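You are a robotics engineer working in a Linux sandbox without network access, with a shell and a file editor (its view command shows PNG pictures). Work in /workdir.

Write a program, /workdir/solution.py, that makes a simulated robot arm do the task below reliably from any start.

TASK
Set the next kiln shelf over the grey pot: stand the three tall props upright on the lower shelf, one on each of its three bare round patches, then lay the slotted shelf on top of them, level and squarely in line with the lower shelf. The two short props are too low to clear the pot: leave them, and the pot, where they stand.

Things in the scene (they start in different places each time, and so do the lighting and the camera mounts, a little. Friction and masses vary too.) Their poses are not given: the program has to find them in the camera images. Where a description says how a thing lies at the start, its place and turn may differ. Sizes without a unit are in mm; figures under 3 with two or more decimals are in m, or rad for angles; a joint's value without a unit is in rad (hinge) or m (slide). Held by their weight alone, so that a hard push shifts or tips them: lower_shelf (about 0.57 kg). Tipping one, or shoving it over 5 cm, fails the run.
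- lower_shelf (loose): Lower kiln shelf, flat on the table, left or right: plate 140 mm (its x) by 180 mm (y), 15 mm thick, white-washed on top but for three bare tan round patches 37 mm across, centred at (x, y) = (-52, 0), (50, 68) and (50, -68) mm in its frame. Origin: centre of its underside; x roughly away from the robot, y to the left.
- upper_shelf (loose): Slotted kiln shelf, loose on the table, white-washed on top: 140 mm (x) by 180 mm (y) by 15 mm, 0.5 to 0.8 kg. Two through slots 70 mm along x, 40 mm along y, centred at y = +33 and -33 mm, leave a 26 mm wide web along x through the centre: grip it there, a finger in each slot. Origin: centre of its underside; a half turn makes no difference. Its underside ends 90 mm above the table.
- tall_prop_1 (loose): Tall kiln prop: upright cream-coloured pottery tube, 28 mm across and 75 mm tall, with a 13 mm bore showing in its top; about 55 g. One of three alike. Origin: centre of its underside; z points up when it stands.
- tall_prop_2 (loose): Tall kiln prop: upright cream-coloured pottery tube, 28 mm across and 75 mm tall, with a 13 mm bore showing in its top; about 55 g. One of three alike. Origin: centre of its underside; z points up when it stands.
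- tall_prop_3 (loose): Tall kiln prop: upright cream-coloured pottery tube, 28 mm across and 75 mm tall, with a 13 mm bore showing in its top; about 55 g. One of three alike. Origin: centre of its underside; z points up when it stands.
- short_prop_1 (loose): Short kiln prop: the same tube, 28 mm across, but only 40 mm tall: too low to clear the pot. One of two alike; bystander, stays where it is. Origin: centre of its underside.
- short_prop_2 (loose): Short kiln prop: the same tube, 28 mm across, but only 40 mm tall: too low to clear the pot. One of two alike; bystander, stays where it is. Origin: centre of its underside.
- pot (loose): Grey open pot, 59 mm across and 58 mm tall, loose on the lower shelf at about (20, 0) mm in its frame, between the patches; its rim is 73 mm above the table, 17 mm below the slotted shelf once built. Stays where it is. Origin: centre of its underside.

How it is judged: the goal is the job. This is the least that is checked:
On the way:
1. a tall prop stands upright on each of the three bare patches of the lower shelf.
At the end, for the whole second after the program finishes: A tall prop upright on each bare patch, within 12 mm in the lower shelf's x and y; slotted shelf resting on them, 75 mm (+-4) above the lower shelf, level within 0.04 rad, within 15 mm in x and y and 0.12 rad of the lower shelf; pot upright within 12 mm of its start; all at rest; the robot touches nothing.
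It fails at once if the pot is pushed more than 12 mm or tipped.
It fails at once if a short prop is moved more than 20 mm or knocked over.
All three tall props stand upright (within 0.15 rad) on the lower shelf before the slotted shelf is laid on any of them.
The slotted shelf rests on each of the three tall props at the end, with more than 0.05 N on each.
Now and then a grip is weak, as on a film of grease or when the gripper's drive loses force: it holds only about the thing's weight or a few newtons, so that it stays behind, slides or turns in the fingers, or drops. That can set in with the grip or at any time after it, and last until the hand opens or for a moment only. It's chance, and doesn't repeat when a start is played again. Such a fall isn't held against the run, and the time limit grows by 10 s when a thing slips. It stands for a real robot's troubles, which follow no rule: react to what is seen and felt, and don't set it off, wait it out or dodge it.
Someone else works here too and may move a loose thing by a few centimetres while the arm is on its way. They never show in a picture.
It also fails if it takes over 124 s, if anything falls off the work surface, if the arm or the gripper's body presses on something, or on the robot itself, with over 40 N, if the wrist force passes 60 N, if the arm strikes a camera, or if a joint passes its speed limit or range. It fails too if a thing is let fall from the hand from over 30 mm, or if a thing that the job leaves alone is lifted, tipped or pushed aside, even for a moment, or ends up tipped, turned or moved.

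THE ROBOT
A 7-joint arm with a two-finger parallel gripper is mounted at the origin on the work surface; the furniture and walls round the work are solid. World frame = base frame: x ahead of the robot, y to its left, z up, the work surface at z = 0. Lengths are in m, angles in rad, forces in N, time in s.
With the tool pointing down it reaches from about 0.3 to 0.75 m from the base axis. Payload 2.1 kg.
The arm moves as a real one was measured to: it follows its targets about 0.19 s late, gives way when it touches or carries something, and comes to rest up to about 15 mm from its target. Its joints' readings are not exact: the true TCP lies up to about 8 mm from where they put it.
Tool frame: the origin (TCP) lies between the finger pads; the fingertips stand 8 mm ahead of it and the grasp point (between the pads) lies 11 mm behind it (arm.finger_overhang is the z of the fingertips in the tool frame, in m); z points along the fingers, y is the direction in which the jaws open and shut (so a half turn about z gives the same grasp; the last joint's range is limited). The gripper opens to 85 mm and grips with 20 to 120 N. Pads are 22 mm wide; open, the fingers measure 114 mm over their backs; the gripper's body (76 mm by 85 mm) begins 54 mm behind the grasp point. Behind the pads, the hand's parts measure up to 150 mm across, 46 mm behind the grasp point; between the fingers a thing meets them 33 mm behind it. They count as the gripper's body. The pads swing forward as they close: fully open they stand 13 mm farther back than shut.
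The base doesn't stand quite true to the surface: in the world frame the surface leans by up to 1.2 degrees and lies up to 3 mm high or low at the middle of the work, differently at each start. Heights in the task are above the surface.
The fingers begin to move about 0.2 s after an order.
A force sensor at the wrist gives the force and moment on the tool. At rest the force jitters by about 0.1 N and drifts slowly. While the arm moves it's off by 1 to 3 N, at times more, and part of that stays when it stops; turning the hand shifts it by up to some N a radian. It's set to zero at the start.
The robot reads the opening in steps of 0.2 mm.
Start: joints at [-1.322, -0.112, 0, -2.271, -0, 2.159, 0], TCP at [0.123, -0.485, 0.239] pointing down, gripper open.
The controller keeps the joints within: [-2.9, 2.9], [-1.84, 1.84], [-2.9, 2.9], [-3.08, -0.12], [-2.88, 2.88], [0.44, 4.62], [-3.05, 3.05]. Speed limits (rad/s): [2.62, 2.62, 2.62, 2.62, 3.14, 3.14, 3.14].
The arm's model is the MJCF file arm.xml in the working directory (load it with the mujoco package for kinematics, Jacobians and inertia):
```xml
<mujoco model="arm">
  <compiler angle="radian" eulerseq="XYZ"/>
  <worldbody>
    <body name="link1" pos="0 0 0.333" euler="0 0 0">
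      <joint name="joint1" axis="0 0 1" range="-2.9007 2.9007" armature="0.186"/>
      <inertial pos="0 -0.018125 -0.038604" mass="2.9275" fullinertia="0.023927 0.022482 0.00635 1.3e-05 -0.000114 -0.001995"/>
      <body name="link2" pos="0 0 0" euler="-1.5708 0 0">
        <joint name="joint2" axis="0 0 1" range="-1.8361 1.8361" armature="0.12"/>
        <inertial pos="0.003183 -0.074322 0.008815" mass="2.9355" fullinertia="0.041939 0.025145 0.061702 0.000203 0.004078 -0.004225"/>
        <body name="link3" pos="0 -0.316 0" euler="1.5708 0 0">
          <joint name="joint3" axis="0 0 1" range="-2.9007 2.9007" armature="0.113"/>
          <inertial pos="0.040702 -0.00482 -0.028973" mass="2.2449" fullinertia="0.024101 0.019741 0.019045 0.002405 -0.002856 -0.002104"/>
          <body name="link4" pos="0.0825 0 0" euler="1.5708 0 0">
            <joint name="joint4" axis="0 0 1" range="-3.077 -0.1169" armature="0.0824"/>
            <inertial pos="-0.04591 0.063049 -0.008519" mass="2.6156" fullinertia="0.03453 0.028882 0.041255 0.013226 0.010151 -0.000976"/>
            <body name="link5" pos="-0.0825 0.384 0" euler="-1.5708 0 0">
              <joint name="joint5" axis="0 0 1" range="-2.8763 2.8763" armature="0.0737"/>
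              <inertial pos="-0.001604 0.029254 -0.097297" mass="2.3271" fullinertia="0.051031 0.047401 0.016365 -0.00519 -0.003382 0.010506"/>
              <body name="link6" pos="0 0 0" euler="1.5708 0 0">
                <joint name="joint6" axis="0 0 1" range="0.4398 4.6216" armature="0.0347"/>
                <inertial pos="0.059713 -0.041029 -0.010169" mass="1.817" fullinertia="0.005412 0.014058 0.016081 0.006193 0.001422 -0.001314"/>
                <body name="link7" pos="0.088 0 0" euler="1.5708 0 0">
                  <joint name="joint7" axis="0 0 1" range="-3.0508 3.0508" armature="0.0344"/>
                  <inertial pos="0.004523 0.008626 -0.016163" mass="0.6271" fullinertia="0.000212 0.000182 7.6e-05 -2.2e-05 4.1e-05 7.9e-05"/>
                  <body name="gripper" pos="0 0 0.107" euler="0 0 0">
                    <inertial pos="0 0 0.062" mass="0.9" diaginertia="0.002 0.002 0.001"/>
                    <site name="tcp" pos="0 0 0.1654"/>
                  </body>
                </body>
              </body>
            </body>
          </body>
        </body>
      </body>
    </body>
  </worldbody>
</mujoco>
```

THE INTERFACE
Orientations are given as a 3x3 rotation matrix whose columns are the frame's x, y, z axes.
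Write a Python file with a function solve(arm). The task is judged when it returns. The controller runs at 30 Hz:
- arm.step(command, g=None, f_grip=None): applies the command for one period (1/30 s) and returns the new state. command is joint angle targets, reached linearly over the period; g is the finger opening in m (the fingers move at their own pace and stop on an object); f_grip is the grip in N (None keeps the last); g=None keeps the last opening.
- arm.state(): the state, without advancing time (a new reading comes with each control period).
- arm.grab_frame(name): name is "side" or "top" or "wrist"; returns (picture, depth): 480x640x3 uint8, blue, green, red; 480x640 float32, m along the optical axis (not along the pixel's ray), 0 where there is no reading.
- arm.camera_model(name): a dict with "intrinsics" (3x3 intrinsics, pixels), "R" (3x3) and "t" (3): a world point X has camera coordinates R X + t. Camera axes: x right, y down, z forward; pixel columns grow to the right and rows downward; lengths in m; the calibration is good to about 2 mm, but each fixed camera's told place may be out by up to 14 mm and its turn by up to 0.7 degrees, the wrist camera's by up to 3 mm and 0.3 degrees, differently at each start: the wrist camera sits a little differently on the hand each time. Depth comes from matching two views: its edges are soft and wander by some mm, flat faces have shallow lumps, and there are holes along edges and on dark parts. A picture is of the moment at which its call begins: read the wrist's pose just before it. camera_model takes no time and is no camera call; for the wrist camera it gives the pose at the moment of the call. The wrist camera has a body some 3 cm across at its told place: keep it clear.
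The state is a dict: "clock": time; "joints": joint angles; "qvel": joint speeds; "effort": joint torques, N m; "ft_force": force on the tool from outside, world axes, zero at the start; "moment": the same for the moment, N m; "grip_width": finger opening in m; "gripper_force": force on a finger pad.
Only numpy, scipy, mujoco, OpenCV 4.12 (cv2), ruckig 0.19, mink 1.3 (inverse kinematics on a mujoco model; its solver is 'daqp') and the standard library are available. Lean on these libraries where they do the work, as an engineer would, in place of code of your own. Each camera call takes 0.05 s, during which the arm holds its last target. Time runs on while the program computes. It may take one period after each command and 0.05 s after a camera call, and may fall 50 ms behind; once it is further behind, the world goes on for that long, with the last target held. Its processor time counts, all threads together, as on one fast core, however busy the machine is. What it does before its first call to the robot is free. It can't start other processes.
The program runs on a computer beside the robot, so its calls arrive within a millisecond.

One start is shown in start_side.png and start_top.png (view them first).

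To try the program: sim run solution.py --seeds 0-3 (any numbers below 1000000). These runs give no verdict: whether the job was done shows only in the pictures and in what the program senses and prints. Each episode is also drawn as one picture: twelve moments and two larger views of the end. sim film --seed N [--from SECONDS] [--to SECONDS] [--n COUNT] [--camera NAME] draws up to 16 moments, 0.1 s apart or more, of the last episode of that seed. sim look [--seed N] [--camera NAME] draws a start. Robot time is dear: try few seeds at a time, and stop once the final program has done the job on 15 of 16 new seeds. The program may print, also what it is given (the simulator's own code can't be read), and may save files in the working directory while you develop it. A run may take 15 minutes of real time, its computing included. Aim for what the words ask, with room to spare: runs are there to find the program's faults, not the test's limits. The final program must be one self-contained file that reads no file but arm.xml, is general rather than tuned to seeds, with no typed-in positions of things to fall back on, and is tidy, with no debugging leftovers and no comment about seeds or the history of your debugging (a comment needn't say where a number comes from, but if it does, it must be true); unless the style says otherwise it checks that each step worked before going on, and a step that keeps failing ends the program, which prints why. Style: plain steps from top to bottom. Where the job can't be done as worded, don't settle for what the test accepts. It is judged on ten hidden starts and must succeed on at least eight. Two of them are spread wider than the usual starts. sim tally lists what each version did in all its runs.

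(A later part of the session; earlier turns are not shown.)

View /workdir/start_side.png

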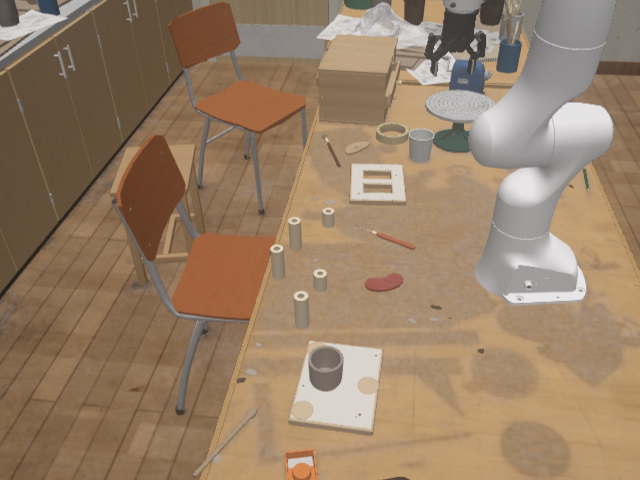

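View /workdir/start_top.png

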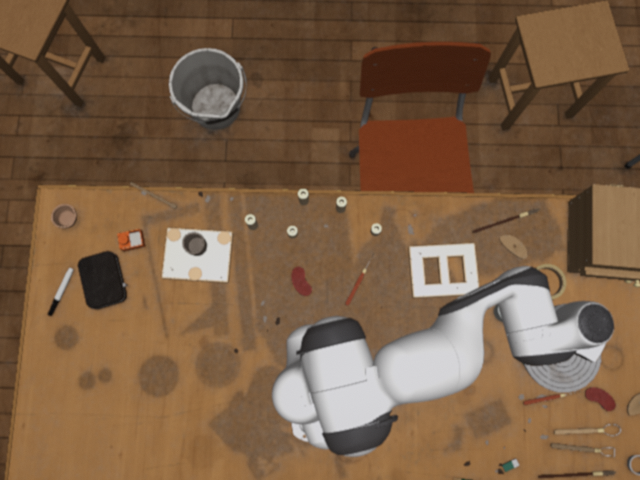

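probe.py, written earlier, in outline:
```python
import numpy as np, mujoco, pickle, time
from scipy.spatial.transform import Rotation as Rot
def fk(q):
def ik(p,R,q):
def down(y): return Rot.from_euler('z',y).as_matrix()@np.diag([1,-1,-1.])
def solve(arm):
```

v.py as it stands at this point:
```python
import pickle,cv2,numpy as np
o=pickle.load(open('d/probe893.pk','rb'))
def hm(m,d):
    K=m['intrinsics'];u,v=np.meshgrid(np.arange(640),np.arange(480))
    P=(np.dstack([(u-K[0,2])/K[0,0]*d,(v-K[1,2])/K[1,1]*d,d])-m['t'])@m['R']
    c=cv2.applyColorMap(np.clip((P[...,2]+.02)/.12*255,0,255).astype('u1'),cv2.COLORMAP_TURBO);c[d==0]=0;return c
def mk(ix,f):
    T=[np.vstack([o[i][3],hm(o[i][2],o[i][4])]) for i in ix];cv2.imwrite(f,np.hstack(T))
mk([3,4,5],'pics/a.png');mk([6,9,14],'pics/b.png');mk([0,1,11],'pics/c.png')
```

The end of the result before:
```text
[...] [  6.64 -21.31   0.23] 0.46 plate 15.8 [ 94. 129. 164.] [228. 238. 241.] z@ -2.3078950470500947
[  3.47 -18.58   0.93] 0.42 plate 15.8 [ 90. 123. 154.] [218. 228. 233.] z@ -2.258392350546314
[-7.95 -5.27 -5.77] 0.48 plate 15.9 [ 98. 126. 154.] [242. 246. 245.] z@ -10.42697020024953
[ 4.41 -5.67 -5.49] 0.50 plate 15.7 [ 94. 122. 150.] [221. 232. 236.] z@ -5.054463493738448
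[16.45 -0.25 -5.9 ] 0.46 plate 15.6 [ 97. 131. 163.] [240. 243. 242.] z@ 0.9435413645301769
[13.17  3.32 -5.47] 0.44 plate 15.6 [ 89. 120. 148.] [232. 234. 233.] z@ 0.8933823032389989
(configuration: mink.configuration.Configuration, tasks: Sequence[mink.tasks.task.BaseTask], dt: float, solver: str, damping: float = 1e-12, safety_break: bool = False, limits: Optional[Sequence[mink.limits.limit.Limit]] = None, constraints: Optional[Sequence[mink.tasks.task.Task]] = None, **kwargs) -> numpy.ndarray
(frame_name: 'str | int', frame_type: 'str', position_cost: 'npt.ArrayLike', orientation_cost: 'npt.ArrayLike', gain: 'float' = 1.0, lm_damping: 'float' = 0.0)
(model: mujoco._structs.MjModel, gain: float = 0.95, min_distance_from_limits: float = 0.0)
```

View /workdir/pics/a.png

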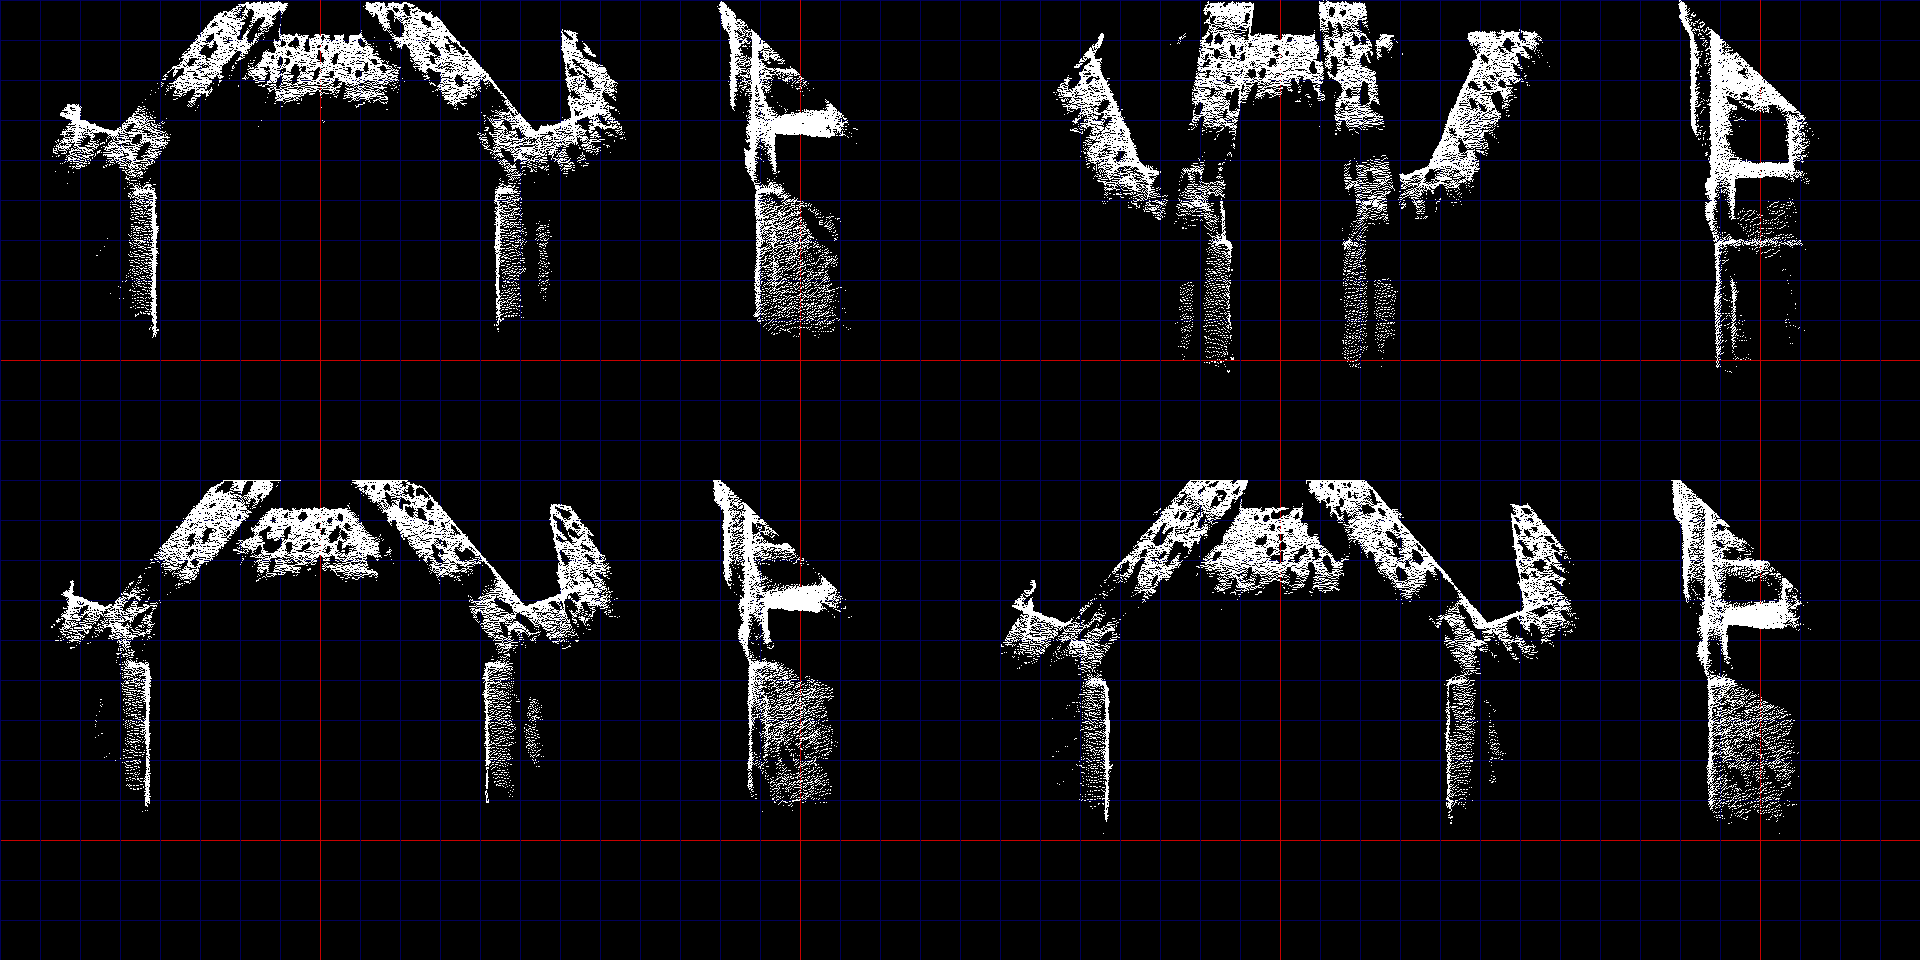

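```bash
cd /workdir; cat > solution.py <<'E'
"""Stand three tall props on the lower kiln shelf and lay the slotted shelf on them.

Everything is found with the wrist camera. Units are m, rad, N and s. A hand pose is
(x, y, z, yaw, lean_x, lean_y): the TCP, the hand's turn about the vertical while it points
down, and a rotation vector that then leans it. The job's steps are in solve(), at the end.
"""
from collections import deque, namedtuple

import cv2
import mink
import mujoco
import numpy as np
import ruckig
from scipy.interpolate import BPoly, CubicSpline
from scipy.optimize import least_squares
from scipy.spatial.transform import Rotation

# The things.
PROP_RADIUS, PROP_LENGTH = 0.014, 0.075
SHELF_HALF, SHELF_THICKNESS = np.array([0.070, 0.090]), 0.015
SLOT_HALF, SLOT_Y, WEB_WIDTH = np.array([0.035, 0.020]), 0.033, 0.026
PATCHES, PATCH_RADIUS = np.array([[0.050, 0.068], [0.050, -0.068], [-0.052, 0.0]]), 0.0185
BARE_RIM = 0.002            # the whitewash stops this far from a shelf's edges

# How they are handled.
FINGERTIP = 0.008           # ahead of the TCP
OPENING = 0.056             # fits round a prop, and into the two slots
PROP_GRIP, SHELF_GRIP = 40.0, 90.0
PROP_GRASP_DEPTH = 0.025    # TCP below the top of the prop
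CLEAR_HEIGHT = 0.120        # above this, hand and load pass over all the things
SURVEY_HEIGHT = 0.34
ON_PATCH = 0.007            # a prop this near to the centre of a patch is in place
TRIES = 4

# The arm's response, fitted to logged moves.
DT = 1 / 30
JOINT_STIFFNESS = np.diag([40.0, 30, 50, 25, 35, 25, 10])
JOINT_DAMPING = np.diag([5.0, 7.2, 6.5, 5.7, 3.7, 2.65, 1.3])
HAND_STIFFNESS = np.diag([400.0] * 3 + [15.0] * 3)
HAND_DAMPING = np.diag([37.0] * 3 + [2.0] * 3)
JOINT_FRICTION = np.array([0.70, 0.92, 0.60, 0.87, 0.88, 0.60, 0.39])

Z = np.array([0.0, 0.0, 1.0])
norm = np.linalg.norm

Prop = namedtuple("Prop", "centre axis")        # the axis points to the end with the bore
Shelf = namedtuple("Shelf", "top yaw normal")   # top: centre of the upper face


class Mishap(Exception):
    """A step went wrong and may be tried again."""


class GiveUp(Exception):
    """A step keeps failing."""


# ---------------------------------------------------------------- geometry

def unit(v):
    return v / norm(v)


def heading(angle):
    return np.array([np.cos(angle), np.sin(angle), 0.0])


def bearing(v):
    return np.arctan2(v[1], v[0])


def nearest_turn(angle, near, period):
    return near + (angle - near + period / 2) % period - period / 2


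def lean_to(direction):
    """Rotation vector that takes the vertical to a direction."""
    axis = np.array([-direction[1], direction[0], 0.0])
    return axis * np.arctan2(norm(axis), direction[2]) / max(norm(axis), 1e-12)


def frame(yaw, up):
    return (Rotation.from_rotvec(lean_to(up)) * Rotation.from_rotvec(yaw * Z)).as_matrix()


def hand_pose(position, yaw, up=Z):
    """Pose of the hand with its fingers pointing against `up`."""
    return np.r_[position, yaw, lean_to(up)[:2]]


def hand_axes(pose):
    turn = Rotation.from_rotvec([pose[4], pose[5], 0]) * Rotation.from_rotvec(pose[3] * Z)
    return turn.as_matrix() * [1, -1, -1]


def shifted(pose, offset):
    return np.r_[pose[:3] + offset, pose[3:]]


def box_distance(points, half):
    """Signed distance of points from a box round the origin."""
    d = np.abs(points) - half
    return norm(np.maximum(d, 0), axis=-1) + np.minimum(d.max(axis=-1), 0)


def prop_distance(points, prop):
    along = (points - prop.centre) @ prop.axis
    across = norm(points - prop.centre - np.outer(along, prop.axis), axis=1)
    return box_distance(np.c_[across, along], [PROP_RADIUS, PROP_LENGTH / 2])


def lower_outline(xy):
    """Signed distance from the edge of the lower shelf's whitewash."""
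    patch = norm(xy[:, None] - PATCHES, axis=2).min(axis=1) - PATCH_RADIUS
    return np.maximum(box_distance(xy, SHELF_HALF - BARE_RIM), -patch)


def slotted_outline(xy):
    """Signed distance from the edge of the slotted shelf's whitewash."""
    slot = box_distance(np.abs(xy) - [0, SLOT_Y], SLOT_HALF + BARE_RIM)
    return np.maximum(box_distance(xy, SHELF_HALF - BARE_RIM), -slot)


def patch_centre(shelf, patch):
    return shelf.top + frame(shelf.yaw, shelf.normal)[:, :2] @ PATCHES[patch]


def hand_clearance(pose, points):
    """Least distance between the opened hand and obstacle points."""
    local = (points - pose[:3]) @ hand_axes(pose)
    local[:, 1] = np.abs(local[:, 1])
    boxes = [((0, OPENING / 2 + 0.007, -0.018), (0.011, 0.007, 0.026)),   # fingertips
             ((0, OPENING / 2 + 0.020, -0.075), (0.020, 0.027, 0.036)),   # finger links
             ((0, 0, -0.130), (0.038, 0.043, 0.065)),                     # body
             ((-0.067, 0, -0.145), (0.020, 0.050, 0.025))]                # camera
    return min(box_distance(local - centre, half).min(initial=1.0) for centre, half in boxes)


# ---------------------------------------------------------------- seeing

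def grow(mask, pixels):
    return cv2.dilate(mask.astype(np.uint8), np.ones((2 * pixels + 1,) * 2, np.uint8)) > 0


def blobs(mask, least_pixels):
    count, labels, stats, _ = cv2.connectedComponentsWithStats(mask.astype(np.uint8))
    return [labels == i for i in range(1, count) if stats[i, cv2.CC_STAT_AREA] >= least_pixels]


def thin(points, count):
    return points[::max(1, len(points) // count)].astype(float)


def fit_plane(points):
    """A point on the plane through most of the points, and its upward normal."""
    inliers = points
    for _ in range(3):
        centre = inliers.mean(axis=0)
        normal = np.linalg.eigh(np.cov(inliers.T))[1][:, 0]
        off = np.abs((points - centre) @ normal)
        inliers = points[off <= 3 * np.median(off)]
    return centre, normal * np.sign(normal[2])


def fit_prop(points, guess):
    """The tall prop near a guess that fits the points, or None."""
    if len(points) < 100:
        return None
    points = thin(points, 500)
    across = frame(0, guess.axis)[:, :2]

    def prop(x):
        return Prop(guess.centre + x[:3], unit(guess.axis + across @ x[3:]))

    x = np.zeros(5)
    for loss, scale in (("soft_l1", 0.002), ("cauchy", 0.0005)):
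        fit = least_squares(lambda x: prop_distance(points, prop(x)), x, loss=loss, f_scale=scale,
                            x_scale=[1, 1, 1, 30, 30], ftol=1e-4, max_nfev=20)
        x = fit.x
    return prop(x) if np.median(np.abs(fit.fun)) < 0.0015 else None


class View:
    """One wrist picture as points in the world, with their heights above the table."""

    def __init__(self, picture, depth, intrinsics, camera_axes, eye, tcp, axes):
        self.picture, self.eye, self.tcp, self.axes = picture, eye, tcp, axes
        self.intrinsics, self.camera_axes = intrinsics, camera_axes
        self.depth = cv2.medianBlur(depth, 5)
        pixels = np.dstack(np.meshgrid(*(np.arange(n, dtype=np.float32) for n in depth.shape[::-1])))
        self.rays = cv2.transform(pixels, camera_axes @ np.linalg.inv(intrinsics))
        self.points = self.rays * self.depth[..., None] + eye.astype(np.float32)
        self.in_hand = cv2.transform(self.points, np.c_[axes.T, -axes.T @ tcp])
        jump = cv2.morphologyEx(self.depth, cv2.MORPH_GRADIENT, np.ones((3, 3), np.uint8))
        self.sound = (self.depth > 0) & (jump < 0.03 * self.depth)
        self.beyond_hand = self.sound & (self.in_hand[..., 2] > FINGERTIP + 0.007)
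        self.table, self.up = self.find_table()
        self.height = cv2.transform(self.points, np.r_[self.up, -self.up @ self.table][None])

    def find_table(self):
        """The table is the broad plane near z = 0 that has nothing just under it."""
        points = self.points[::5, ::5][self.sound[::5, ::5]]
        points = thin(points[np.abs(points[:, 2]) < 0.035], 1500)
        if len(points) < 100:
            raise Mishap("the table is not in view")
        a, b, c = np.random.default_rng(0).choice(points, (3, 400))
        normals = np.cross(b - a, c - a) + 1e-12 * Z
        normals *= (np.sign(normals[:, 2]) / norm(normals, axis=1))[:, None]
        off = points @ normals.T - (a * normals).sum(axis=1)
        score = (np.abs(off) < 0.002).sum(axis=0) - 5 * (off < -0.005).sum(axis=0)
        best = np.argmax(np.where(normals[:, 2] > 0.995, score, -np.inf))
        return fit_plane(points[np.abs(off[:, best]) < 0.003])

    def height_of(self, point):
        return (point - self.table) @ self.up

    def onto_plane(self, mask, origin, normal):
        rays = self.rays[mask]
        return self.eye + rays * ((origin - self.eye) @ normal / (rays @ normal))[:, None]

    def white_faces(self):
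        """Yield each large, flat, raised face as (point, normal, edge points of its whitewash)."""
        pixel_size = self.depth / self.intrinsics[0, 0]
        rise = cv2.morphologyEx(self.height, cv2.MORPH_GRADIENT, np.ones((7, 7), np.uint8))
        blue, red = (self.picture[..., i].astype(np.float32) for i in (0, 2))
        flat = self.sound & (rise < 0.001 + 3 * pixel_size) & (self.height > 0.009) & (blue > 60)
        for face in blobs(flat, 2500):
            origin, normal = fit_plane(thin(self.points[face], 2000))
            above = cv2.transform(self.points, np.r_[normal, -normal @ origin][None])
            white = ((blue > 0.72 * np.median(blue[face]))
                     & (blue > 0.89 * np.median(blue[face] / (red[face] + 1)) * red))
            edge = white & grow(~white, 1) | ~white & grow(white, 1)
            edge &= grow(face, 9) & ~grow(above > 0.008, 5)
            if edge.sum() > 200:
                yield origin, normal, thin(self.onto_plane(edge, origin, normal), 400)

    def find_shelf(self, outline, guess=None):
        """Fit a shelf's outline: near a guess, or else to a face that is wholly in view."""
        best, best_share = None, 0.7
        for origin, normal, edge in self.white_faces():
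            plane = frame(0, normal)[:, :2]
            xy = (edge - origin) @ plane
            if guess is None:
                centre, size, degrees = cv2.minAreaRect(xy.astype(np.float32))
                if np.abs(np.sort(size) - 2 * SHELF_HALF).max() > 0.025:
                    continue
                yaw = np.radians(degrees + 90 * (size[0] > size[1]))
                starts = [np.r_[centre, yaw], np.r_[centre, yaw - np.pi]]
            elif norm(guess.top - origin) < 0.12:
                starts = [np.r_[(guess.top - origin) @ plane, guess.yaw]]
            else:
                continue

            def misfit(x):
                c, s = np.cos(x[2]), np.sin(x[2])
                return outline((xy - x[:2]) @ [[c, -s], [s, c]])

            for x in starts:
                for loss, scale in (("soft_l1", 0.005), ("cauchy", 0.001)):
                    fit = least_squares(misfit, x, loss=loss, f_scale=scale, x_scale=[1, 1, 12],
                                        ftol=1e-4, max_nfev=15)
                    x = fit.x
                share = np.mean(np.abs(fit.fun) < 0.002)
                if share > best_share:
                    best, best_share = Shelf(origin + plane @ x[:2], x[2], normal), share
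        return best

    def standing_props(self):
        """Tall props that stand on a shelf or on the table, found by their round tops."""
        props = []
        for level in (SHELF_THICKNESS + PROP_LENGTH, PROP_LENGTH):
            for top in blobs(self.beyond_hand & (np.abs(self.height - level) < 0.007), 80):
                height = np.percentile(self.height[top], 75)
                rim = self.onto_plane(top, self.table + height * self.up, self.up)
                hull = cv2.moments(cv2.convexHull((1000 * rim[:, :2]).astype(np.float32)))
                if not 0.6 < hull["m00"] / (np.pi * (1000 * PROP_RADIUS) ** 2) < 1.45:
                    continue
                xy = np.array([hull["m10"], hull["m01"]]) / hull["m00"] / 1000
                centre = np.r_[xy, rim[:, 2].mean()] - PROP_LENGTH / 2 * self.up
                is_round = norm(rim[:, :2] - xy, axis=1).max() < 1.4 * PROP_RADIUS
                if is_round and all(norm(centre - p.centre) > 0.026 for p in props):
                    props.append(Prop(centre, self.up))
        return props

    def prop_in_hand(self, guess):
        """The prop between the fingers, or None; guess and result are in the tool frame."""
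        points = self.in_hand[self.sound & (np.abs(self.in_hand[..., 1]) < 0.011)
                              & (self.picture[..., 2] > 38)]
        return fit_prop(points[prop_distance(points, guess) < 0.025], guess)


class Scene:
    """What was last seen: the shelves, the tall props and a height map of everything."""
    CELL, CORNER = 0.004, np.array([-0.2, -0.9])

    def __init__(self):
        self.lower = self.slotted = None
        self.props = []
        self.heights = np.full((275, 450), -1.0)   # negative where no table was seen

    def map_heights(self, view):
        seen = (view.beyond_hand & (view.height > -0.005))[::2, ::2]
        cells = ((view.points[::2, ::2][seen][:, :2] - self.CORNER) / self.CELL).round().astype(int)
        cells = tuple(np.clip(cells, 0, np.array(self.heights.shape) - 1).T)
        self.heights[cells] = 0.0
        np.maximum.at(self.heights, cells, view.height[::2, ::2][seen].astype(float))

    def obstacles(self, ground):
        """Top points of what stands round a point of the table."""
        cells = np.argwhere(self.heights > 0.005)
        points = np.c_[cells * self.CELL + self.CORNER, ground[2] + self.heights[tuple(cells.T)]]
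        return points[norm(points[:, :2] - ground[:2], axis=1) < 0.16]

    def miss(self, prop, patch):
        """How far a prop's foot is from the centre of a patch."""
        return norm(prop.centre - PROP_LENGTH / 2 * prop.axis - patch_centre(self.lower, patch))

    def is_filled(self, patch):
        return any(self.miss(prop, patch) < ON_PATCH for prop in self.props)

    def spare(self, props):
        return [p for p in props if all(self.miss(p, i) >= ON_PATCH for i in range(len(PATCHES)))]


# ---------------------------------------------------------------- moving

class Robot:
    def __init__(self, arm):
        self.model = mujoco.MjModel.from_xml_path("arm.xml")
        self.data = mujoco.MjData(self.model)
        self.configuration = mink.Configuration(self.model)
        self.reach_task = mink.FrameTask("tcp", "site", 1.0, 0.3, lm_damping=0.1)
        self.elbow_task = mink.PostureTask(self.model, [0, 0, 0.01, 0, 0, 0, 0])
        self.elbow_task.set_target(np.zeros(7))
        self.limits = [mink.ConfigurationLimit(self.model, min_distance_from_limits=0.1)]
        self.arm = arm
        self.state = arm.state()
        self.plan = deque([np.array(self.state["joints"])] * 5, maxlen=5)   # latest joint goals
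        self.forces = deque([self.state["ft_force"][2]], maxlen=5)
        self.trim = np.zeros(7)
        self.opening, self.grip_force = None, None
        self.camera_offset = np.zeros(3)
        tcp, axes = self.tool()
        self.pose = hand_pose(tcp, bearing(axes[:, 0]))

    def tool(self):
        """Position and axes of the tool frame, from the joint readings."""
        self.data.qpos[:] = self.state["joints"]
        mujoco.mj_kinematics(self.model, self.data)
        site = self.data.site("tcp")
        return site.xpos.copy(), site.xmat.reshape(3, 3).copy()

    def joints_for(self, pose, start):
        """Joint angles for a hand pose, or None if it is out of reach."""
        self.configuration.update(start)
        self.reach_task.set_target(mink.SE3.from_rotation_and_translation(
            mink.SO3.from_matrix(hand_axes(pose)), pose[:3]))
        for _ in range(25):
            step = mink.solve_ik(self.configuration, [self.reach_task, self.elbow_task], 1.0, "daqp",
                                 damping=1e-6, limits=self.limits)
            self.configuration.integrate_inplace(step, 1.0)
            if norm(step) < 2e-3:
                break
        reached = norm(self.reach_task.compute_error(self.configuration)) < 1e-3
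        return self.configuration.q if reached else None

    def tick(self, goal):
        """One period towards a joint goal, making up for the arm's lag, friction and sag."""
        plan, model, data = self.plan, self.model, self.data
        plan.append(goal)
        error = plan[0] - self.state["joints"]
        speed = (plan[-1] - plan[-3]) / (2 * DT)
        data.qpos[:] = plan[-2]
        mujoco.mj_forward(model, data)
        jacobian, inertial = np.zeros((6, 7)), np.zeros(7)
        mujoco.mj_jacBody(model, data, jacobian[:3], jacobian[3:], model.body("gripper").id)
        mujoco.mj_mulM(model, data, inertial, (plan[-1] - 2 * plan[-2] + plan[-3]) / DT ** 2)
        stiffness = JOINT_STIFFNESS + jacobian.T @ HAND_STIFFNESS @ jacobian
        damping = JOINT_DAMPING + jacobian.T @ HAND_DAMPING @ jacobian
        self.trim += 2.0 * DT * stiffness @ error
        friction = 0.9 * JOINT_FRICTION * np.tanh(speed / 0.004 + error / 0.003)
        torque = inertial + damping @ speed + friction + self.trim
        command = plan[-2] + 0.7 * error + np.linalg.solve(stiffness, torque)
        self.state = self.arm.step(command, self.opening, self.grip_force)
        self.forces.append(self.state["ft_force"][2])

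    def wait(self, seconds):
        for _ in range(round(seconds / DT)):
            self.tick(self.plan[-1])

    def upward_force(self):
        return np.mean(self.forces)

    def move(self, *poses, speed=0.45, stop_force=None):
        """Go to the last pose, on a curve drawn towards the others.

        Stops early, and returns True, if the hand is pushed up by more than stop_force."""
        curve = BPoly(np.array([self.pose, *poses])[:, None], [0, 1])
        rate = curve(np.linspace(0, 1, 20), 1)
        length = max(norm(rate[:, :3], axis=1).max(), 1e-4)
        knots = np.linspace(0, 1, 3 + int(length / 0.06 + norm(rate[:, 3:], axis=1).max() / 0.5))
        joints = [self.plan[-1]]
        for s in knots[1:]:
            joints.append(self.joints_for(curve(s), joints[-1]))
            if joints[-1] is None:
                raise Mishap("a move is out of the arm's reach")
        path = CubicSpline(knots, joints)
        turn = max(np.abs(path(np.linspace(0, 1, 50), 1)).max(), 1e-4)

        limits, timing = ruckig.InputParameter(1), ruckig.Trajectory(1)
        limits.current_position, limits.target_position = [0.0], [1.0]
        limits.max_velocity = [min(speed / length, 1.6 / turn)]
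        limits.max_acceleration = [min(1.0 / length, 4.0 / turn)]
        limits.max_jerk = [6 * limits.max_acceleration[0]]
        ruckig.Ruckig(1).calculate(limits, timing)

        resting_force = self.upward_force()
        progress = deque([0.0] * 4, maxlen=4)
        for t in np.arange(DT, timing.duration + 0.3, DT):
            progress.append(timing.at_time(min(t, timing.duration))[0][0])
            self.tick(path(progress[-1]))
            if stop_force and self.forces[-1] - resting_force > stop_force:
                self.plan.extend([path(progress[0])] * 5)
                self.pose = curve(progress[0])
                self.wait(0.2)
                return True
        self.pose = poses[-1]
        return False

    def rise(self, height):
        if self.pose[2] < height - 0.005:
            self.move(shifted(self.pose, (height - self.pose[2]) * Z))

    def set_fingers(self, opening, force=None):
        """Order an opening and wait until the fingers stand still."""
        self.opening, self.grip_force = opening, force
        self.wait(0.3)
        for _ in range(12):
            before = self.state["grip_width"]
            self.wait(0.1)
            if abs(self.state["grip_width"] - before) < 0.0003:
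                break

    def holds(self, width):
        return abs(self.state["grip_width"] - width) < 0.004

    def look(self):
        self.state = self.arm.state()
        tcp, axes = self.tool()
        camera = self.arm.camera_model("wrist")
        picture, depth = self.arm.grab_frame("wrist")
        eye = -camera["R"].T @ camera["t"] + axes @ self.camera_offset
        return View(picture, depth, camera["intrinsics"], camera["R"].T, eye, tcp, axes)


# ---------------------------------------------------------------- the steps

def viewpoint(point, yaw, height, up=Z):
    """Hand pose from which the camera sees a point clear of the fingers."""
    return hand_pose(np.r_[point[:2], height] + 0.045 * heading(yaw), yaw, up)


def calibrate_camera(robot, scene):
    """Correct the wrist camera's told place by where it sees the open finger pads."""
    view = robot.look()
    x, y, z = view.in_hand[view.sound & ~view.beyond_hand].T
    half_gap = robot.state["grip_width"] / 2
    pads = (np.abs(z + 0.025) < 0.01) & (np.abs(np.abs(y) - half_gap - 0.002) < 0.008)
    inner_faces = [y[pads & (x > -0.004) & (side * y > 0)] for side in (-1, 1)]
    if min(map(len, inner_faces)) < 30:
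        raise Mishap("the camera does not see the finger pads")
    middle = np.mean([np.median(face) for face in inner_faces])
    within = np.abs(np.abs(y - middle) - half_gap - 0.003) < 0.0015
    front = np.median(x[pads & within])
    back_end = np.median(z[within & (np.abs(x - front - 0.004) < 0.002) & (np.abs(z + 0.043) < 0.006)])
    error = np.array([front + 0.011, middle, back_end + 0.043])
    robot.camera_offset = -np.clip(np.nan_to_num(error), -0.004, 0.004)


def survey(robot, scene):
    """Sweep the camera over the work and find both shelves and the tall props."""
    robot.opening = 0.085
    scene.lower = scene.slotted = None
    sightings = {lower_outline: [], slotted_outline: []}
    props = []
    for angle in np.array([0.55, 0.0, -0.55]) * np.copysign(1, robot.pose[1]):
        station = hand_pose(0.46 * heading(angle) + SURVEY_HEIGHT * Z, 0.55 * angle)
        robot.move(np.r_[robot.pose[:2], SURVEY_HEIGHT, robot.pose[3:]], station, speed=0.8)
        view = robot.look()
        scene.map_heights(view)
        for outline, seen in sightings.items():
            shelf = view.find_shelf(outline)
            if shelf:
                seen.append((norm(shelf.top - view.eye), shelf))
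        props += [(norm(prop.centre - view.eye), prop) for prop in view.standing_props()]
    if not all(sightings.values()):
        raise Mishap("the two shelves are not both to be seen")
    scene.lower, scene.slotted = (min(seen, key=lambda s: s[0])[1] for seen in sightings.values())
    scene.props = []
    for _, prop in sorted(props, key=lambda s: s[0]):
        if all(norm(prop.centre - other.centre) > 0.026 for other in scene.props):
            scene.props.append(prop)


def roomiest(poses, obstacles, yaw):
    """The pose that leaves the hand enough room, with the least turn from a yaw."""
    return max(poses, key=lambda p: min(hand_clearance(p, obstacles), 0.018) - 0.002 * abs(p[3] - yaw))


def grasp_for_prop(scene, view, prop, yaw):
    obstacles = scene.obstacles(prop.centre - view.height_of(prop.centre) * view.up)
    obstacles = obstacles[prop_distance(obstacles, prop) > 0.010]
    tcp = prop.centre + (PROP_LENGTH / 2 - PROP_GRASP_DEPTH) * prop.axis
    yaws = [yaw, *(bearing(tcp) + np.radians(np.arange(-90, 91, 15)))]
    return roomiest([hand_pose(tcp, y, prop.axis) for y in yaws], obstacles, yaw)


def pick_prop(robot, scene, prop):
    """Lift a standing prop; return how it sits in the hand."""
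    scene.props = [p for p in scene.props if p is not prop]
    robot.opening = OPENING
    robot.move(viewpoint(prop.centre, bearing(prop.centre), CLEAR_HEIGHT + 0.04))

    # Close in until the prop is seen right under the fingers.
    for _ in range(5):
        view = robot.look()
        scene.map_heights(view)
        near = [p for p in scene.spare(view.standing_props()) if norm(p.centre - prop.centre) < 0.08]
        if not near:
            robot.move(viewpoint(prop.centre, robot.pose[3], CLEAR_HEIGHT + 0.10))
            continue
        prop = min(near, key=lambda p: norm(p.centre - prop.centre))
        grasp = grasp_for_prop(scene, view, prop, robot.pose[3])
        above = shifted(grasp, (CLEAR_HEIGHT - view.height_of(grasp[:3])) * view.up)
        if norm(above[:3] - robot.pose[:3]) < 0.005 and abs(above[3] - robot.pose[3]) < 0.1:
            break
        robot.move(above)
    else:
        raise Mishap("the prop is not where it was seen")

    if robot.move(above, grasp, speed=0.15, stop_force=7.0):
        raise Mishap("the fingers met something on the way down to the prop")
    robot.set_fingers(0.0, PROP_GRIP)
    if not robot.holds(2 * PROP_RADIUS):
        raise Mishap("the fingers missed the prop")

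    # See that it comes along before taking it high.
    robot.move(shifted(grasp, 0.012 * view.up))
    expected = Prop((PROP_LENGTH / 2 - PROP_GRASP_DEPTH) * Z, -Z)
    held = robot.look().prop_in_hand(expected)
    if held is None or norm(held.centre - expected.centre) > 0.007:
        robot.move(grasp, speed=0.03, stop_force=3.0)
        raise Mishap("the prop did not come up with the hand")
    robot.move(shifted(grasp, (CLEAR_HEIGHT + PROP_LENGTH / 2 - view.height_of(prop.centre)) * view.up))
    return held


def pose_to_stand(held, foot, up, yaw):
    """Hand pose that stands the held prop upright with its foot on a point."""
    pitch = np.arctan2(held.axis[0], -held.axis[2])
    pose = hand_pose(foot, yaw, frame(yaw, up) @ [-np.sin(pitch), 0, np.cos(pitch)])
    return shifted(pose, PROP_LENGTH / 2 * up - hand_axes(pose) @ (held.centre * [1, 0, 1]))


def check_held_prop(robot, view, held):
    held = view.prop_in_hand(held) if robot.holds(2 * PROP_RADIUS) else None
    if held is None:
        raise Mishap("the prop slipped from the hand")
    return held


def place_prop(robot, scene, held, patch):
    """Carry the held prop to a patch, lower it until it touches and let go."""
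    foot, up = patch_centre(scene.lower, patch), scene.lower.normal
    obstacles = scene.obstacles(foot - SHELF_THICKNESS * up)
    obstacles = obstacles[norm(obstacles[:, :2] - foot[:2], axis=1) > PATCH_RADIUS]
    yaws = bearing(foot) + np.radians(np.arange(-105, 106, 15))
    yaw = roomiest([pose_to_stand(held, foot, up, y) for y in yaws], obstacles, bearing(foot))[3]

    # Go over the patch, and follow it if the shelf has been moved.
    for _ in range(3):
        robot.move(pose_to_stand(held, foot + (CLEAR_HEIGHT - SHELF_THICKNESS) * up, up, yaw))
        view = robot.look()
        held = check_held_prop(robot, view, held)
        scene.lower = view.find_shelf(lower_outline, scene.lower) or scene.lower
        aimed_at, foot, up = foot, patch_centre(scene.lower, patch), view.up
        if norm(foot - aimed_at) < 0.008:
            break

    if robot.move(pose_to_stand(held, foot + 0.010 * up, up, yaw), speed=0.15, stop_force=7.0):
        raise Mishap("the prop met something on the way down")
    held = check_held_prop(robot, robot.look(), held)
    if not robot.move(pose_to_stand(held, foot - 0.010 * up, up, yaw), speed=0.015, stop_force=2.5):
        raise Mishap("the prop was not felt to touch the shelf")
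    robot.set_fingers(OPENING)
    robot.move(shifted(robot.pose, 0.06 * up))


def inspect_lower_shelf(robot, scene):
    """Measure the lower shelf and the props on it, with the hand turned as for laying the other."""
    yaw = nearest_turn(scene.lower.yaw, 0, np.pi)
    robot.move(viewpoint(scene.lower.top, yaw, 0.21, scene.lower.normal))
    view = robot.look()
    scene.map_heights(view)
    shelf = view.find_shelf(lower_outline, scene.lower)
    if shelf is None:
        raise Mishap("the lower shelf is not where it was seen")
    scene.lower = shelf._replace(normal=view.up)

    def on_shelf(prop):
        return box_distance(((prop.centre - shelf.top) @ frame(shelf.yaw, view.up))[:2], SHELF_HALF) < 0

    scene.props = ([p for p in scene.props if not on_shelf(p)]
                   + [p for p in view.standing_props() if on_shelf(p)])


def stand_prop(robot, scene, patch):
    """See to it that a tall prop stands on a patch."""
    if scene.is_filled(patch):
        return
    spare = scene.spare(scene.props)
    if not spare:
        raise Mishap("no spare tall prop is to be seen")
    held = pick_prop(robot, scene, min(spare, key=lambda p: scene.miss(p, patch)))
    place_prop(robot, scene, held, patch)
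    inspect_lower_shelf(robot, scene)
    if not scene.is_filled(patch):
        raise Mishap("the prop does not stand on its patch")


def pick_shelf(robot, scene):
    """Lift the slotted shelf by its web; return its weight."""
    shelf = scene.slotted
    robot.opening = OPENING
    yaw = nearest_turn(shelf.yaw, bearing(shelf.top) / 2, np.pi)
    robot.move(viewpoint(shelf.top, yaw, 0.19))

    # Close in until the web is seen right under the fingers.
    for _ in range(4):
        view = robot.look()
        shelf = view.find_shelf(slotted_outline, shelf) or view.find_shelf(slotted_outline)
        if shelf is None:
            raise Mishap("the slotted shelf is not where it was seen")
        yaw = nearest_turn(shelf.yaw, yaw, np.pi)
        above = hand_pose(shelf.top + 0.035 * shelf.normal, yaw, shelf.normal)
        if norm(above[:3] - robot.pose[:3]) < 0.005 and abs(yaw - robot.pose[3]) < 0.05:
            break
        robot.move(np.r_[above[:2], robot.pose[2], above[3:]], above)
    else:
        raise Mishap("the slotted shelf does not keep still")

    grasp = hand_pose(shelf.top - (SHELF_THICKNESS - FINGERTIP - 0.002) * shelf.normal, yaw, shelf.normal)
    if robot.move(above, grasp, speed=0.08, stop_force=7.0):
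        raise Mishap("the fingers met something on the way into the slots")
    empty_force = robot.upward_force()
    robot.set_fingers(0.0, SHELF_GRIP)
    if not robot.holds(WEB_WIDTH):
        raise Mishap("the fingers missed the web")

    # See that it comes along before taking it high.
    robot.move(shifted(grasp, 0.015 * view.up), speed=0.04)
    view = robot.look()
    lifted = view.find_shelf(slotted_outline, shelf)
    if not robot.holds(WEB_WIDTH) or lifted is None or (lifted.top - view.tcp) @ lifted.normal < 0.002:
        robot.move(grasp, speed=0.03, stop_force=empty_force - robot.upward_force() + 3.0)
        raise Mishap("the slotted shelf did not come up with the hand")
    robot.rise(CLEAR_HEIGHT + 0.01)
    return empty_force - robot.upward_force()


def pose_to_lay(robot, target):
    """Look how the slotted shelf sits in the hand; return the hand pose that puts it on a target."""
    view = robot.look()
    held = view.find_shelf(slotted_outline, Shelf(view.tcp, robot.pose[3], Z))
    if held is None or not robot.holds(WEB_WIDTH):
        raise Mishap("the slotted shelf slipped from the hand")
    yaw = nearest_turn(target.yaw, held.yaw, np.pi)
    turn = frame(yaw, target.normal) @ frame(held.yaw, held.normal).T
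    axes = turn @ view.axes
    return hand_pose(target.top + turn @ (view.tcp - held.top),
                     nearest_turn(bearing(axes[:, 0]), robot.pose[3], 2 * np.pi), -axes[:, 2])


def lay_shelf(robot, scene):
    """Lay the slotted shelf on the props, and see that it lies level and in line."""
    for patch in range(len(PATCHES)):
        stand_prop(robot, scene, patch)
    up = scene.lower.normal
    target = Shelf(scene.lower.top + (PROP_LENGTH + SHELF_THICKNESS) * up,
                   nearest_turn(scene.lower.yaw, 0, np.pi), up)
    weight = pick_shelf(robot, scene)

    above = hand_pose(target.top + 0.025 * up, target.yaw, up)
    inboard = (robot.pose + above) / 2
    inboard[:2] = 0.27 * unit(inboard[:2])
    robot.move(inboard, above, speed=0.35)
    down = pose_to_lay(robot, target)
    robot.move(shifted(down, 0.008 * up), speed=0.08)
    touched = robot.move(shifted(down, -0.020 * up), speed=0.015, stop_force=weight + 1.5)
    if not touched or abs((robot.tool()[0] - down[:3]) @ up) > 0.006:
        raise Mishap("the slotted shelf was not felt to settle on the props")
    robot.set_fingers(OPENING)
    robot.move(shifted(robot.pose, 0.05 * up))

    robot.move(viewpoint(target.top, target.yaw, 0.25, up))
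    laid = robot.look().find_shelf(slotted_outline, target)
    if (laid is None or norm(laid.top - target.top) > 0.008 or abs((laid.top - target.top) @ up) > 0.004
            or abs(laid.yaw - target.yaw) > 0.06 or norm(laid.normal - up) > 0.025):
        raise Mishap("the slotted shelf does not lie level and in line")


def back_off(robot):
    """After a mishap: set down whatever is still in the hand, let go and rise clear."""
    if robot.opening == 0.0 and robot.state["grip_width"] > 0.01:
        robot.move(shifted(robot.pose, -robot.pose[2] * Z), speed=0.04, stop_force=4.0)
    robot.set_fingers(OPENING)
    robot.rise(CLEAR_HEIGHT + 0.02)


def attempt(step, robot, scene, *args):
    """Do a step; after a mishap, look the work over afresh and try again."""
    for tries in range(TRIES):
        try:
            if tries and step not in (calibrate_camera, survey):
                back_off(robot)
                survey(robot, scene)
            return step(robot, scene, *args)
        except Mishap as mishap:
            reason = f"{step.__name__}: {mishap}"
            print(f"{robot.state['clock']:.1f} s, {reason}")
    raise GiveUp(reason)


def solve(arm):
    cv2.setNumThreads(1)
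    robot, scene = Robot(arm), Scene()
    try:
        # 1. Find the things.
        attempt(calibrate_camera, robot, scene)
        attempt(survey, robot, scene)

        # 2. Stand a tall prop on each patch, the one farthest to the side first.
        for patch in sorted(range(len(PATCHES)), key=lambda i: -abs(patch_centre(scene.lower, i)[1])):
            attempt(stand_prop, robot, scene, patch)

        # 3. Lay the slotted shelf on them.
        attempt(lay_shelf, robot, scene)
        print("Done: the slotted shelf lies level on the three tall props.")
    except GiveUp as reason:
        print(f"Stopped after {TRIES} tries at {reason}")
E
cat > hooks.py <<'E'

# ---- development hooks
import pickle as _pk, time as _tm
np.set_printoptions(precision=1,suppress=True,linewidth=170)
_F=[];_L=[];_R=[None]
def _t(): return '%5.1f'%_R[0].state['clock']
_vi=View.__init__
def _vinit(s,*a):
    _F.append((_R[0].state['clock'],a));_vi(s,*a)
View.__init__=_vinit
_ri=Robot.__init__
def _rinit(s,a):_R[0]=s;_ri(s,a)
Robot.__init__=_rinit
_tk=Robot.tick
def _tick(s,g):_tk(s,g);_L.append((s.plan[1],s.state,s.opening))
Robot.tick=_tick
_ph=View.prop_in_hand
def _pih(s,g):
    r=_ph(s,g);print(_t(),'#%d inhand'%(len(_F)-1),r and (r.centre*1e3,r.axis*1e3),'w %.1f'%(_R[0].state['grip_width']*1e3));return r
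View.prop_in_hand=_pih
_mv=Robot.move
def _move(s,*p,**k):
    r=_mv(s,*p,**k)
    if r:print(_t(),'contact, left',(s.tool()[0]-p[-1][:3])*1e3,k)
    return r
Robot.move=_move
_il=inspect_lower_shelf
def inspect_lower_shelf(r,s):
    _il(r,s);print(_t(),'miss',np.array([min([s.miss(p,i) for p in s.props]+[1]) for i in range(3)])*1e3)
_fs=View.find_shelf
def _find(s,o,g=None):
    r=_fs(s,o,g)
    if g is not None:print(_t(),'#%d'%(len(_F)-1),o.__name__,r and ((r.top-g.top)*1e3,round((r.yaw-g.yaw)*1e3),(r.normal-g.normal)[:2]*1e3))
    return r
View.find_shelf=_find
_sv=solve
def solve(arm):
    tag=int(abs(arm.camera_model('side')['t'][0])*1e7)%10000
    try:_sv(arm)
    finally:
        print('tag',tag,'cam',_R[0].camera_offset*1e3,'end',_t());_pk.dump((_F,_L),open('d/r%d.pk'%tag,'wb'))
E
cat solution.py hooks.py > dev.py
cat > off.py <<'E'
import pickle,glob,time
from solution import *
from probe import fk
np.set_printoptions(precision=1,suppress=True,linewidth=170);cv2.setNumThreads(1)
F=pickle.load(open('d/probe893.pk','rb'))[2:12]+[x for f in glob.glob('d/id*.pk') for x in pickle.load(open(f,'rb'))[0]]
class R:pass
for n,s,m,i,d in F:
    t=time.time();v=View(i,d,m['intrinsics'],m['R'].T,-m['R'].T@m['t'],*fk(s['joints']));t1=time.time()
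    a=[v.find_shelf(o) for o in(lower_outline,slotted_outline)];t2=time.time();p=v.standing_props();t3=time.time()
    r=R();r.look=lambda:v;r.state=s;calibrate_camera(r,None)
    print(np.diff([t,t1,t2,t3])*1e3,r.camera_offset*1e3,[x and np.r_[x.top*1e3,x.yaw*57.3] for x in a],*[x.centre*1e3 for x in p])
E
python3 off.py
```

```text
[43.6 78.9  3.3] [-0.2 -1.4 -0.5] [None, None]
[21.3 47.   4. ] [-0.3 -1.5 -0.5] [array([ 304.9, -297.5,   17.2,   20.2]), None] [ 387.5 -194.9   34.9] [ 472.4 -129.9   31.2]
[13.7 20.3  4. ] [-0.4 -1.4 -0.5] [None, None] [ 390.1 -189.4   40.4] [442.6 105.7  33. ] [ 475.5 -123.9   37.9]
[11.8 37.4  2.6] [-0.3 -1.5 -0.5] [None, None] [442.5 111.8  38.6]
[12.3 44.7  2.7] [-0.3 -1.5 -0.5] [None, None] [440.3 116.3  38.6]
[11.3 36.7  1.7] [-0.4 -1.4 -0.6] [None, None]
[11.6 48.7  2. ] [-0.3 -1.4 -0.6] [None, None]
[12.2  5.3  3.6] [-0.3 -1.3 -0.5] [None, None] [442.1 109.2  33.5] [ 475.5 -119.4   37.8]
[14.1  4.4  3.6] [-0.4 -1.4 -0.5] [None, None] [ 478.5 -118.4   37.6]
[11.9 56.8  3.7] [-0.4 -1.5 -0.4] [array([ 305.7, -294.3,   17.1,   20.7]), None] [ 388.5 -191.8   35.4]
[10.7 42.3  4.3] [1.5 0.7 0.8] [None, None] [430.8 -55.5  33.1] [479.9  42.7  31.4]
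[10.8 78.5  4.3] [1.4 0.6 0.9] [None, None] [419.2  87.4  35.7] [431.  -51.1  38.5] [481.5  46.3  37.9]
[11.4 37.4  3.6] [1.4 0.7 0.8] [None, None] [432.2 -45.9  44. ] [419.8  93.7  41.5] [482.1  52.7  44.2]
[10.5 47.4  2.2] [1.4 0.7 0.9] [None, None] [404.5 123.9  39.8]
[10.6 37.4  3.3] [ 1.5  0.6 -3.2] [None, None] [433.6 -47.1  30.7] [ 471.1 -103.5   31.7]
[10.  72.   4.1] [ 1.4  0.5 -3.3] [None, None] [435.5 -45.2  36.3] [ 473.6 -102.    37.8] [484.6 157.7  30.9]
[10.8 33.3  4. ] [ 1.5  0.6 -3.4] [array([380.9, 240.3,  13.5, -10.1]), None] [437.  -40.2  41.6] [484.8 163.   37. ]
[10.5 43.9  3.3] [ 1.3  0.5 -3.4] [array([375. , 246.4,  13.5,  -9.7]), None] [481.3 171.6  37.6]
[10.1 37.7  4.4] [ 3.   1.2 -2.2] [array([ 421.9, -282.9,    8.4,   -3.2]), None] [441.7 -25.6  28.3] [474.9 -96.   28.3]
[10.4 76.8  4.2] [ 2.9  1.2 -2.1] [None, None] [437.3 103.6  32.8] [443.1 -23.1  34. ] [476.8 -92.4  34.6]
[10.1 29.7  3.5] [ 2.9  1.1 -2.2] [None, array([398.3, 251.5,  16.3, 177.1])] [442.1 -19.6  38.8] [437.2 107.2  38.6]
[13.7 43.7  2.3] [ 3.   1.3 -2. ] [None, None] [434.2 116.2  38.6]
```

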